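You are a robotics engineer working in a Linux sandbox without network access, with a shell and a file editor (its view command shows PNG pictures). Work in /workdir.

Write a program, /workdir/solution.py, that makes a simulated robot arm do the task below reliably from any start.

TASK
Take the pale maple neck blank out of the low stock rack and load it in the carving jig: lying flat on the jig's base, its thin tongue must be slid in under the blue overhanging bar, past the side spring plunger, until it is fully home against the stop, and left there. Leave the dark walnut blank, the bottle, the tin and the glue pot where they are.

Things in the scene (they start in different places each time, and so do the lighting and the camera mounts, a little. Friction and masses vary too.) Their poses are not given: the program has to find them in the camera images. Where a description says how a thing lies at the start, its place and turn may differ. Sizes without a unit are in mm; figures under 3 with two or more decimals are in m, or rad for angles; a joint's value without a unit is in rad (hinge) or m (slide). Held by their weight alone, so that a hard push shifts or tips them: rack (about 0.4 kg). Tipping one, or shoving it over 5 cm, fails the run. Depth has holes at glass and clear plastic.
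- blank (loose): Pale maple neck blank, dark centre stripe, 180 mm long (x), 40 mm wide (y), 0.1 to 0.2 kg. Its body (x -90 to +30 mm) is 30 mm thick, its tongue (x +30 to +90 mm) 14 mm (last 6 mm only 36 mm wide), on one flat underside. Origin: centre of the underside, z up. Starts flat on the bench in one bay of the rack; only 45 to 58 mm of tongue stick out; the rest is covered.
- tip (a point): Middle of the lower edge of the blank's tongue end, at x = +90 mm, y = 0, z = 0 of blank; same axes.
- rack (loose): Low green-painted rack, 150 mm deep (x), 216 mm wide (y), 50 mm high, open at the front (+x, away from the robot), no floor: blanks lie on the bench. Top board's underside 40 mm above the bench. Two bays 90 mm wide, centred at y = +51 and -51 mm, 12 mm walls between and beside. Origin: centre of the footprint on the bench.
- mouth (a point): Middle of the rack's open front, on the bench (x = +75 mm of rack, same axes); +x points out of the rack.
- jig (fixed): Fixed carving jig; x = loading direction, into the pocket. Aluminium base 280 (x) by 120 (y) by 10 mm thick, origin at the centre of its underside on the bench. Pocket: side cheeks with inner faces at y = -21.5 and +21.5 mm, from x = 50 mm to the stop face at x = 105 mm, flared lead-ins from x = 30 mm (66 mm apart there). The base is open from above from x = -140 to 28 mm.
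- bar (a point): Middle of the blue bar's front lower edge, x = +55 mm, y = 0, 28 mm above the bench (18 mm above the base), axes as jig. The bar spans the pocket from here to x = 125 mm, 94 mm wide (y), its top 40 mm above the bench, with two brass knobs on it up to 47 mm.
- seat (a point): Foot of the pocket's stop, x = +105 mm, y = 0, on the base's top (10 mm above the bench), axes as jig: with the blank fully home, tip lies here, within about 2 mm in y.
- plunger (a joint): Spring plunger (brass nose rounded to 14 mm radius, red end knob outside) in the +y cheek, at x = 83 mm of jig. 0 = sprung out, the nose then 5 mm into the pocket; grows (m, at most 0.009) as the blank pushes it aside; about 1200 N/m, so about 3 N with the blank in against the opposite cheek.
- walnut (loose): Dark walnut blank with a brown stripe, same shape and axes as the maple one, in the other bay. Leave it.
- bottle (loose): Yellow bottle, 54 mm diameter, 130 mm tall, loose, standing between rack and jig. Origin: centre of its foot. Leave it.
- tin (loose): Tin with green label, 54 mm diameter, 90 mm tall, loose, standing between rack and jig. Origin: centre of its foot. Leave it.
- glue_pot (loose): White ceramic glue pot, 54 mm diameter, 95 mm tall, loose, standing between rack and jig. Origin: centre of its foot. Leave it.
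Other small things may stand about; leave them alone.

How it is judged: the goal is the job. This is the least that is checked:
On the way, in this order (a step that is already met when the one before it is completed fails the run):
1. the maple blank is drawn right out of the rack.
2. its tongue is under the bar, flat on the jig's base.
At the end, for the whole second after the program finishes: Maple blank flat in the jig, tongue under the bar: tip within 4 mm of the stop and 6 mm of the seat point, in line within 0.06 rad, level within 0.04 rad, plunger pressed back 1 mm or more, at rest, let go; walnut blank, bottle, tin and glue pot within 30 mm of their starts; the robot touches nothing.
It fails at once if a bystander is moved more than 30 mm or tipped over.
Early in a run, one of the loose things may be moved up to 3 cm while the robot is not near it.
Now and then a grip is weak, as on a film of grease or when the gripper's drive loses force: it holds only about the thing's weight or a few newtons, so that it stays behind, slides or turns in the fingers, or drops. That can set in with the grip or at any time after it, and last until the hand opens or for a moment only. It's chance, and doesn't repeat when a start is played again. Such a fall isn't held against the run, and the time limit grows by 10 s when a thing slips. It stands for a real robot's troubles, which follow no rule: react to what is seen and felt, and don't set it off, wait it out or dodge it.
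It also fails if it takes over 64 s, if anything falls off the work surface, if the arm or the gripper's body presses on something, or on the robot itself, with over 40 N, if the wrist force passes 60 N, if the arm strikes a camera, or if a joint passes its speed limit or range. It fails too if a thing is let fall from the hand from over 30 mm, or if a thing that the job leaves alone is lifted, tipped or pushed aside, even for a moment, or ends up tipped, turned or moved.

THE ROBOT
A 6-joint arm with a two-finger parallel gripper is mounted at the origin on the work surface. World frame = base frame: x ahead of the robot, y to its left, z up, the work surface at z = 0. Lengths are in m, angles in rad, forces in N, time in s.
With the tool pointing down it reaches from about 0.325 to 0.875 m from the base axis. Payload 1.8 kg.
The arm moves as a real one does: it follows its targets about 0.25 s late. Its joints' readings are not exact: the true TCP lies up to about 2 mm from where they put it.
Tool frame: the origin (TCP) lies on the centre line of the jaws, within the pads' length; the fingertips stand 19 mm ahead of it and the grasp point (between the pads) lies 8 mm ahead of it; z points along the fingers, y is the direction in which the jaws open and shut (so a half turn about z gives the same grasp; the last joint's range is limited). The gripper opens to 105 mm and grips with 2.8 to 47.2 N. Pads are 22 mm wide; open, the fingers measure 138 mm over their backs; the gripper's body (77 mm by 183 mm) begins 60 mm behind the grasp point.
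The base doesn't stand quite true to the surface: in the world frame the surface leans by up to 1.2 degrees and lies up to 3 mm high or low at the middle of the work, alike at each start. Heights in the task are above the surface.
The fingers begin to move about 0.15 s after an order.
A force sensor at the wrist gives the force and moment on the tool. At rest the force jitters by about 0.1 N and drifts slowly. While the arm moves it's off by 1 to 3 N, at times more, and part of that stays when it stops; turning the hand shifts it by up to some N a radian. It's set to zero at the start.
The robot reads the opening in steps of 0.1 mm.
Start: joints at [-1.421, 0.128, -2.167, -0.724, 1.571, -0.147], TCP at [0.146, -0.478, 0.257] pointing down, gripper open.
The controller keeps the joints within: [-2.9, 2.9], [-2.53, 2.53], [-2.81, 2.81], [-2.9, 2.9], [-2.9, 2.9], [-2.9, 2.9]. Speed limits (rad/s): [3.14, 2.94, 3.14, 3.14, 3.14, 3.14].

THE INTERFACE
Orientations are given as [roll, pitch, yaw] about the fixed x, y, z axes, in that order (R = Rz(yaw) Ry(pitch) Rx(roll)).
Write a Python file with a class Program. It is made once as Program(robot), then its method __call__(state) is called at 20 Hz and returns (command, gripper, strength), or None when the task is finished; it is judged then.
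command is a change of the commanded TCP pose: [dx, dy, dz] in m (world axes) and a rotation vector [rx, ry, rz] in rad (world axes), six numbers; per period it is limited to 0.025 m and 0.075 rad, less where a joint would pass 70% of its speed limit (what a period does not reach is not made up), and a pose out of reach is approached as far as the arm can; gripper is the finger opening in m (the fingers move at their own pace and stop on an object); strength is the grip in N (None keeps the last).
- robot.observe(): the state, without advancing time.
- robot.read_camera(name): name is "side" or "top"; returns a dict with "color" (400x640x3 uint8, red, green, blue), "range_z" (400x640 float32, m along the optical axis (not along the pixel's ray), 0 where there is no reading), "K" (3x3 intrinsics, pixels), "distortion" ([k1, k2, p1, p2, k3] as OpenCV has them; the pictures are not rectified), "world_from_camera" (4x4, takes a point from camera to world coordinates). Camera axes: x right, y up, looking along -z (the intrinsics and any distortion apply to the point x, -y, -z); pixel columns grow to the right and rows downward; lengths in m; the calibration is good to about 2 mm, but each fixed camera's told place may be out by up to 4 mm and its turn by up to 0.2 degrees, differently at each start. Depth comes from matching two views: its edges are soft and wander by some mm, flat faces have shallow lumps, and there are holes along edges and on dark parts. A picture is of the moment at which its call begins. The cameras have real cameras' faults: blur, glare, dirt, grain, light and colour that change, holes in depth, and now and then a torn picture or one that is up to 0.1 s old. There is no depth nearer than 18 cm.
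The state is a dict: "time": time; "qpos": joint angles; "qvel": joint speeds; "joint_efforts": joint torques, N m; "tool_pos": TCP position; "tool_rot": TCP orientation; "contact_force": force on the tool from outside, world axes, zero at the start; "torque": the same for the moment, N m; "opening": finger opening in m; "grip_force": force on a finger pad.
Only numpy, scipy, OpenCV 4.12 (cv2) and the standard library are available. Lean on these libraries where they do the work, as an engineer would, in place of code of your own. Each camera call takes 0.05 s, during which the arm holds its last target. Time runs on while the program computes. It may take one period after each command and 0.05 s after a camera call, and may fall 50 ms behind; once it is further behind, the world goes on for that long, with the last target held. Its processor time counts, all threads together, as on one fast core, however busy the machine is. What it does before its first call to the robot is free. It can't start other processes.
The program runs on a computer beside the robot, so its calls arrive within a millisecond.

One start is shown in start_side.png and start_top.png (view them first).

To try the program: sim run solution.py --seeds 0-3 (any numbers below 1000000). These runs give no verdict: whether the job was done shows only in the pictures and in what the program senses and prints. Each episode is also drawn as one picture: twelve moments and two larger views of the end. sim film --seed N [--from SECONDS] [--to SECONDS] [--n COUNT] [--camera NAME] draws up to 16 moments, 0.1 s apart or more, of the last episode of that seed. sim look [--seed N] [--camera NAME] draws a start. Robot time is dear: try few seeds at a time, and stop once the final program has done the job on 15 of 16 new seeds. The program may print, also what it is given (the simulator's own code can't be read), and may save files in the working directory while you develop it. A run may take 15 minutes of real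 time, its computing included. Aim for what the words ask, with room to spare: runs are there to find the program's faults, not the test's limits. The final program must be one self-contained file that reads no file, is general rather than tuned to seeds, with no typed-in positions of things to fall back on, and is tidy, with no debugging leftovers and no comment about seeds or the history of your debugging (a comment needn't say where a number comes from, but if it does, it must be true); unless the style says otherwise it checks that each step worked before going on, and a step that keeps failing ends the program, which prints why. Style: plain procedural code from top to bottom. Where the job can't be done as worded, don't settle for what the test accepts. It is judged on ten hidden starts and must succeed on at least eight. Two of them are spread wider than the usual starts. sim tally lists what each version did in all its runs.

View /workdir/start_side.png

View /workdir/start_top.png

```bash
cd /workdir; ls -la; sim --help; sim run --help; sim look --help; sim film --help; python3 -V; nproc
```

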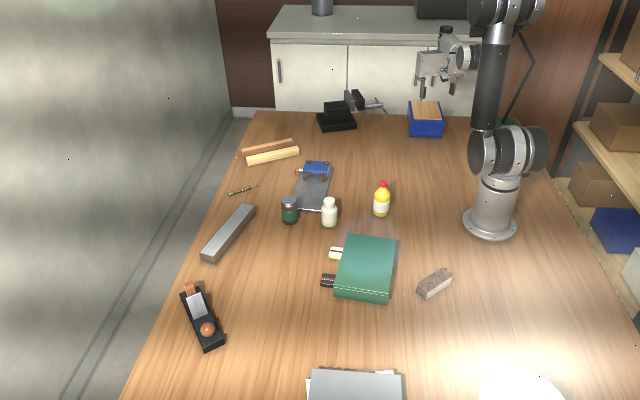

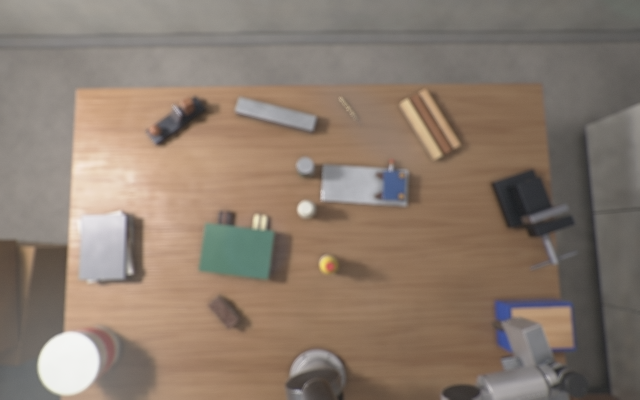

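```text
total 548
drwxr-xr-x  3 agent agent   4096 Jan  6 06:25 .
drwxr-xr-x 23 root  root    4096 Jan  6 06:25 ..
drwxr-xr-x  2 agent agent   4096 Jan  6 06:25 pics
-rw-r--r--  1 agent agent 291752 Jan  1  1970 start_side.png
-rw-r--r--  1 agent agent 253509 Jan  1  1970 start_top.png
usage: sim [-h] {run,look,film,tally} ...

positional arguments:
  {run,look,film,tally}

options:
  -h, --help            show this help message and exit
usage: sim run [-h] [--seeds SEEDS] [--film] program

positional arguments:
  program

options:
  -h, --help     show this help message and exit
  --seeds SEEDS
  --film
usage: sim look [-h] [--seed SEED] [--camera CAMERA]

options:
  -h, --help       show this help message and exit
  --seed SEED
  --camera CAMERA
usage: sim film [-h] [--seed SEED] [--from START] [--to STOP] [--n N]
                [--camera CAMERA]

options:
  -h, --help       show this help message and exit
  --seed SEED
  --from START
  --to STOP
  --n N
  --camera CAMERA
Python 3.13.15
4
```

```bash
cd /workdir; mkdir -p data; cat > cap.py <<'E'
import numpy as np, pickle, os, glob
class Program:
    def __init__(s, robot): s.r=robot
    def __call__(s, st):
        d={'st':st}
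        for n in ('top','side'):
            d[n]=[s.r.read_camera(n) for i in range(6)]
        k=len(glob.glob('/workdir/data/cap*.pkl'))
        import time
        fn='data/cap_%08x.pkl'%(abs(hash(d['top'][0]['world_from_camera'].tobytes()))%2**32)
        pickle.dump(d,open(fn,'wb'))
        print(fn, os.getcwd(), st)
        for n in ('top','side'):
            c=d[n][0]; print(n,c.keys(),c['K'],c['distortion'],c['world_from_camera'])
        return None
E
time sim run cap.py --seeds 0-7; ls data pics
```

```text
seed 0: ran (1.9 s)
  peaks (forces smoothed over 0.04 s; joint_speed as a share of its limit): {'wrist_N': 0.01, 'joint_speed': 0.0}
  printed:
    data/cap_d330697b.pkl /workdir {'time': 0.0, 'qpos': array([-1.4207188 ,  0.12877855, -2.16785594, -0.72373141,  1.57080445,
           -0.14676028]), 'qvel': array([ 5.60463232e-04, -2.39964569e-04, -1.02751630e-03, -8.62421119e-04,
           -8.84293281e-04, -1.36954096e-05]), 'joint_efforts': array([-1.15385497e-01, -2.49858256e+01,  1.27820747e+01, -3.30419063e+00,
           -9.42685724e-03,  3.29889354e-03]), 'tool_pos': array([ 0.14615626, -0.47762356,  0.25661078]), 'tool_rot': array([-3.14127654e+00,  2.08291643e-03, -1.27395819e+00]), 'contact_force': array([0., 0., 0.]), 'torque': array([-3.43765761e-05, -4.83689408e-04,  2.92588753e-04]), 'grip_force': 0.0, 'opening': 0.10536000000000001}
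    top dict_keys(['color', 'range_z', 'K', 'distortion', 'world_from_camera']) [[363.08333333   0.         323.55      ]
     [  0.         362.63333333 200.54166667]
     [  0.           0.           1.        ]] [-0.05472  0.05893 -0.00073  0.0007  -0.01938] [[-0.00591523  0.99416448 -0.1077126   0.43175092]
     [-0.99993153 -0.00696809 -0.009401   -0.03899505]
     [-0.01009669  0.10764961  0.99413763  1.18582792]
     [ 0.          0.          0.          1.        ]]
    side dict_keys(['color', 'range_z', 'K', 'distortion', 'world_from_camera']) [[434.235   0.    321.485]
     [  0.    434.235 201.515]
     [  0.      0.      1.   ]] [0. 0. 0. 0. 0.] [[-0.99346013  0.07968366 -0.08177705  0.43824008]
     [-0.11348756 -0.61038131  0.78393573  1.10458686]
     [ 0.01255169  0.78808957  0.6154326   0.93893068]
     [ 0.          0.          0.          1.        ]]
seed 1: ran (1.9 s)
  peaks (forces smoothed over 0.04 s; joint_speed as a share of its limit): {'wrist_N': 0.01, 'joint_speed': 0.0}
  printed:
    data/cap_1671244b.pkl /workdir {'time': 0.0, 'qpos': array([-1.42069063,  0.12880436, -2.16789523, -0.72375945,  1.57081241,
           -0.14668577]), 'qvel': array([-0.00019463,  0.00029233, -0.00086647, -0.00045341,  0.0012169 ,
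            0.00093906]), 'joint_efforts': array([-1.13528210e-01, -2.49970566e+01,  1.27863137e+01, -3.30291871e+00,
            3.74674934e-05,  7.84874043e-03]), 'tool_pos': array([ 0.1461696, -0.4776082,  0.2565863]), 'tool_rot': array([-3.14126340e+00,  2.11844289e-03, -1.27400453e+00]), 'contact_force': array([0., 0., 0.]), 'torque': array([0.00560624, 0.00373727, 0.00211249]), 'grip_force': 0.0, 'opening': 0.10536000000000001}
    top dict_keys(['color', 'range_z', 'K', 'distortion', 'world_from_camera']) [[363.08333333   0.         323.55      ]
     [  0.         362.63333333 200.54166667]
     [  0.           0.           1.        ]] [-0.05472  0.05893 -0.00073  0.0007  -0.01938] [[-0.02012874  0.99294051 -0.11689305  0.41669274]
     [-0.99969905 -0.02162858 -0.0115765  -0.02945533]
     [-0.014023    0.11662485  0.99307704  1.20857675]
     [ 0.          0.          0.          1.        ]]
    side dict_keys(['color', 'range_z', 'K', 'distortion', 'world_from_camera']) [[434.235   0.    321.485]
     [  0.    434.235 201.515]
     [  0.      0.      1.   ]] [0. 0. 0. 0. 0.] [[-0.99619006  0.03673851 -0.07909262  0.43773482]
     [-0.08479909 -0.61979228  0.78017091  1.11894903]
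     [-0.02035868  0.78390549  0.6205463   0.953285  ]
     [ 0.          0.          0.          1.        ]]
seed 2: ran (1.9 s)
  peaks (forces smoothed over 0.04 s; joint_speed as a share of its limit): {'wrist_N': 0.01, 'joint_speed': 0.0}
  printed:
    data/cap_d26d3312.pkl /workdir {'time': 0.0, 'qpos': array([-1.42065271,  0.12880533, -2.16787711, -0.72373403,  1.57078176,
           -0.14666317]), 'qvel': array([-3.30800424e-04, -3.89421208e-04,  7.60347518e-04, -1.39980433e-05,
            6.87812533e-04, -8.16597800e-04]), 'joint_efforts': array([-1.15354730e-01, -2.50046062e+01,  1.27817400e+01, -3.30436137e+00,
           -8.64970922e-03, -6.29644420e-03]), 'tool_pos': array([ 0.1461821 , -0.47760594,  0.25658869]), 'tool_rot': array([-3.14129256e+00,  2.13110095e-03, -1.27398921e+00]), 'contact_force': array([0., 0., 0.]), 'torque': array([-8.60620722e-05,  8.14463503e-04,  6.14181595e-04]), 'grip_force': 0.0, 'opening': 0.10536000000000001}
    top dict_keys(['color', 'range_z', 'K', 'distortion', 'world_from_camera']) [[363.08333333   0.         323.55      ]
     [  0.         362.63333333 200.54166667]
     [  0.           0.           1.        ]] [-0.05472  0.05893 -0.00073  0.0007  -0.01938] [[ 0.01484508  0.99364548 -0.11157189  0.42636524]
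     [-0.99978244  0.01638597  0.01290642 -0.01158261]
     [ 0.01465262  0.11135602  0.99367255  1.21188164]
     [ 0.          0.          0.          1.        ]]
    side dict_keys(['color', 'range_z', 'K', 'distortion', 'world_from_camera']) [[434.235   0.    321.485]
     [  0.    434.235 201.515]
     [  0.      0.      1.   ]] [0. 0. 0. 0. 0.] [[-9.92894294e-01  7.48773657e-02 -9.24894605e-02  4.33430706e-01]
     [-1.18995733e-01 -6.18413971e-01  7.76790948e-01  1.12138602e+00]
     [ 9.67285356e-04  7.82277151e-01  6.22929790e-01  9.74714486e-01]
     [ 0.00000000e+00  0.00000000e+00  0.00000000e+00  1.00000000e+00]]
seed 3: ran (1.9 s)
  peaks (forces smoothed over 0.04 s; joint_speed as a share of its limit): {'wrist_N': 0.01, 'joint_speed': 0.0}
  printed:
    data/cap_552156dd.pkl /workdir {'time': 0.0, 'qpos': array([-1.42068003,  0.12880026, -2.16790524, -0.72373723,  1.57085033,
           -0.14670061]), 'qvel': array([-0.00051062,  0.00064541,  0.00018547,  0.00020336, -0.00018953,
           -0.00056017]), 'joint_efforts': array([-1.22523104e-01, -2.50172903e+01,  1.27798105e+01, -3.29475261e+00,
           -4.60811576e-03, -1.35522351e-03]), 'tool_pos': array([ 0.1461808 , -0.47759721,  0.25657936]), 'tool_rot': array([-3.14122175e+00,  2.14072088e-03, -1.27397908e+00]), 'contact_force': array([0., 0., 0.]), 'torque': array([-0.00441348,  0.00069127,  0.00336451]), 'grip_force': 0.0, 'opening': 0.10536000000000001}
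    top dict_keys(['color', 'range_z', 'K', 'distortion', 'world_from_camera']) [[363.08333333   0.         323.55      ]
     [  0.         362.63333333 200.54166667]
     [  0.           0.           1.        ]] [-0.05472  0.05893 -0.00073  0.0007  -0.01938] [[ 0.02330539  0.99634467 -0.08218364  0.43962628]
     [-0.99949557  0.02144707 -0.02342269 -0.02852051]
     [-0.02157447  0.08268806  0.99634192  1.21302166]
     [ 0.          0.          0.          1.        ]]
    side dict_keys(['color', 'range_z', 'K', 'distortion', 'world_from_camera']) [[434.235   0.    321.485]
     [  0.    434.235 201.515]
     [  0.      0.      1.   ]] [0. 0. 0. 0. 0.] [[-0.99397005  0.06974672 -0.08461052  0.41783131]
     [-0.10952087 -0.59376769  0.79714811  1.1265255 ]
     [ 0.00535947  0.80160796  0.59782602  0.9389283 ]
     [ 0.          0.          0.          1.        ]]
seed 4: ran (1.9 s)
  peaks (forces smoothed over 0.04 s; joint_speed as a share of its limit): {'wrist_N': 0.01, 'joint_speed': 0.0}
  printed:
    data/cap_3655eee3.pkl /workdir {'time': 0.0, 'qpos': array([-1.42068399,  0.12880555, -2.16788506, -0.72371464,  1.57081829,
           -0.14670253]), 'qvel': array([-0.00010491,  0.00035841, -0.00024461, -0.00089537, -0.0004778 ,
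            0.00024604]), 'joint_efforts': array([-1.16848383e-01, -2.50112515e+01,  1.27797722e+01, -3.30096493e+00,
           -1.63092342e-02, -4.81379562e-03]), 'tool_pos': array([ 0.14617322, -0.47760241,  0.25658111]), 'tool_rot': array([-3.14125232e+00,  2.15301829e-03, -1.27398111e+00]), 'contact_force': array([0., 0., 0.]), 'torque': array([ 0.00078292, -0.00146431,  0.00685227]), 'grip_force': 0.0, 'opening': 0.10536000000000001}
    top dict_keys(['color', 'range_z', 'K', 'distortion', 'world_from_camera']) [[363.08333333   0.         323.55      ]
     [  0.         362.63333333 200.54166667]
     [  0.           0.           1.        ]] [-0.05472  0.05893 -0.00073  0.0007  -0.01938] [[ 0.01333308  0.9927036  -0.11984068  0.41733393]
     [-0.99956226  0.01006672 -0.02782005 -0.04231909]
     [-0.02641066  0.12015915  0.99240327  1.21268332]
     [ 0.          0.          0.          1.        ]]
    side dict_keys(['color', 'range_z', 'K', 'distortion', 'world_from_camera']) [[434.235   0.    321.485]
     [  0.    434.235 201.515]
     [  0.      0.      1.   ]] [0. 0. 0. 0. 0.] [[-0.99733502  0.04766917 -0.05523149  0.4534442 ]
     [-0.07291454 -0.62513035  0.77710714  1.09231905]
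     [ 0.00251717  0.77906334  0.62694017  0.96746487]
     [ 0.          0.          0.          1.        ]]
seed 5: ran (1.9 s)
  peaks (forces smoothed over 0.04 s; joint_speed as a share of its limit): {'wrist_N': 0.01, 'joint_speed': 0.0}
  printed:
    data/cap_07d782d7.pkl /workdir {'time': 0.0, 'qpos': array([-1.42067791,  0.12877568, -2.16789239, -0.7237802 ,  1.57082364,
           -0.14673793]), 'qvel': array([ 3.11143755e-04,  1.25223917e-03, -4.66374172e-04, -1.38255531e-03,
            3.62711822e-04, -3.08638002e-05]), 'joint_efforts': array([-1.16001210e-01, -2.50269488e+01,  1.27711936e+01, -3.29701739e+00,
           -1.86079576e-02,  3.86040972e-03]), 'tool_pos': array([ 0.14617874, -0.4776118 ,  0.25660595]), 'tool_rot': array([-3.14125983e+00,  2.06507356e-03, -1.27393966e+00]), 'contact_force': array([0., 0., 0.]), 'torque': array([-0.00659457, -0.00231938, -0.00056261]), 'grip_force': 0.0, 'opening': 0.10536000000000001}
    top dict_keys(['color', 'range_z', 'K', 'distortion', 'world_from_camera']) [[363.08333333   0.         323.55      ]
     [  0.         362.63333333 200.54166667]
     [  0.           0.           1.        ]] [-0.05472  0.05893 -0.00073  0.0007  -0.01938] [[-0.0148376   0.99461836 -0.10253857  0.42561727]
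     [-0.99987762 -0.0142507   0.00645397 -0.01685458]
     [ 0.00495799  0.10262178  0.99470809  1.20008869]
     [ 0.          0.          0.          1.        ]]
    side dict_keys(['color', 'range_z', 'K', 'distortion', 'world_from_camera']) [[434.235   0.    321.485]
     [  0.    434.235 201.515]
     [  0.      0.      1.   ]] [0. 0. 0. 0. 0.] [[-0.99549077  0.03720199 -0.08725906  0.42185539]
     [-0.09178412 -0.6100581   0.78702274  1.11578137]
     [-0.02395428  0.79148287  0.61072176  0.95756387]
     [ 0.          0.          0.          1.        ]]
seed 6: ran (1.9 s)
  peaks (forces smoothed over 0.04 s; joint_speed as a share of its limit): {'wrist_N': 0.01, 'joint_speed': 0.0}
  printed:
    data/cap_97a340e0.pkl /workdir {'time': 0.0, 'qpos': array([-1.42072133,  0.12877105, -2.16789341, -0.72374932,  1.5707724 ,
           -0.14666803]), 'qvel': array([-0.00057586,  0.00104127,  0.00014641, -0.00098159, -0.00032364,
            0.00032751]), 'joint_efforts': array([-1.19511635e-01, -2.50121555e+01,  1.27811734e+01, -3.29293873e+00,
           -4.52968676e-04,  3.70279926e-03]), 'tool_pos': array([ 0.14614705, -0.4776133 ,  0.2566015 ]), 'tool_rot': array([-3.14130668e+00,  2.09955841e-03, -1.27405297e+00]), 'contact_force': array([0., 0., 0.]), 'torque': array([ 0.00081566, -0.00441319,  0.00304306]), 'grip_force': 0.0, 'opening': 0.10536000000000001}
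    top dict_keys(['color', 'range_z', 'K', 'distortion', 'world_from_camera']) [[363.08333333   0.         323.55      ]
     [  0.         362.63333333 200.54166667]
     [  0.           0.           1.        ]] [-0.05472  0.05893 -0.00073  0.0007  -0.01938] [[ 0.01193085  0.99580582 -0.09071063  0.45366732]
     [-0.99987369  0.0109284  -0.01153982 -0.04336182]
     [-0.0105001   0.09083685  0.99581043  1.20077429]
     [ 0.          0.          0.          1.        ]]
    side dict_keys(['color', 'range_z', 'K', 'distortion', 'world_from_camera']) [[434.235   0.    321.485]
     [  0.    434.235 201.515]
     [  0.      0.      1.   ]] [0. 0. 0. 0. 0.] [[-0.99471271  0.0753534  -0.06977461  0.43919957]
     [-0.10119806 -0.60356438  0.79086598  1.10312908]
     [ 0.01748097  0.79374549  0.60799877  0.95060112]
     [ 0.          0.          0.          1.        ]]
seed 7: ran (1.9 s)
  peaks (forces smoothed over 0.04 s; joint_speed as a share of its limit): {'wrist_N': 0.01, 'joint_speed': 0.0}
  printed:
    data/cap_ec5adcc1.pkl /workdir {'time': 0.0, 'qpos': array([-1.42071101,  0.12880651, -2.16789941, -0.72379101,  1.57081851,
           -0.14672881]), 'qvel': array([-0.00042099,  0.00014109,  0.00012367, -0.00030963,  0.0009316 ,
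           -0.00064487]), 'joint_efforts': array([-1.17070775e-01, -2.50024991e+01,  1.27742314e+01, -3.28477077e+00,
           -1.52123290e-02, -1.20378367e-02]), 'tool_pos': array([ 0.14616173, -0.47761543,  0.2565898 ]), 'tool_rot': array([-3.14126096e+00,  2.09256930e-03, -1.27398188e+00]), 'contact_force': array([0., 0., 0.]), 'torque': array([ 0.00520061, -0.00181271, -0.00480174]), 'grip_force': 0.0, 'opening': 0.10536000000000001}
    top dict_keys(['color', 'range_z', 'K', 'distortion', 'world_from_camera']) [[363.08333333   0.         323.55      ]
     [  0.         362.63333333 200.54166667]
     [  0.           0.           1.        ]] [-0.05472  0.05893 -0.00073  0.0007  -0.01938] [[ 0.02885184  0.99256524 -0.11824473  0.41401059]
     [-0.99925568  0.02560958 -0.02884853 -0.03762278]
     [-0.02560585  0.11898905  0.99256534  1.1919709 ]
     [ 0.          0.          0.          1.        ]]
    side dict_keys(['color', 'range_z', 'K', 'distortion', 'world_from_camera']) [[434.235   0.    321.485]
     [  0.    434.235 201.515]
     [  0.      0.      1.   ]] [0. 0. 0. 0. 0.] [[-0.99587981  0.0359028  -0.08327299  0.42026706]
     [-0.08711945 -0.63368557  0.7686695   1.0989787 ]
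     [-0.02517151  0.77275713  0.6342025   0.95805853]
     [ 0.          0.          0.          1.        ]]
8 run
data:
cap_07d782d7.pkl
cap_1671244b.pkl
cap_3655eee3.pkl
cap_552156dd.pkl
cap_97a340e0.pkl
cap_d26d3312.pkl
cap_d330697b.pkl
cap_ec5adcc1.pkl

pics:

real	0m52.026s
user	0m0.089s
sys	0m0.017s
```

```bash
cd /workdir/data; i=0; for h in d330697b 1671244b d26d3312 552156dd 3655eee3 07d782d7 97a340e0 ec5adcc1; do mv cap_$h.pkl s$i.pkl; i=$((i+1)); done; cd ..
cat > v.py <<'E'
import pickle,numpy as np,cv2
for n,(x0,x1,y0,y1) in (('top',(150,490,110,330)),('side',(200,480,130,350))):
    ims=[]
    for i in range(8):
        d=pickle.load(open(f'data/s{i}.pkl','rb'))
        ims.append(cv2.resize(d[n][0]['color'][y0:y1,x0:x1,::-1],None,fx=1.8,fy=1.8,interpolation=cv2.INTER_CUBIC))
    ims.append(ims[0]*0)
    cv2.imwrite(f'pics/{n}.png',np.vstack([np.hstack(ims[k:k+3]) for k in (0,3,6)]))
E
python3 v.py; python3 -c "import matplotlib"
```

View /workdir/pics/top.png

View /workdir/pics/side.png

```text
Traceback (most recent call last):
  File "<string>", line 1, in <module>
    import matplotlib
ModuleNotFoundError: No module named 'matplotlib'
```

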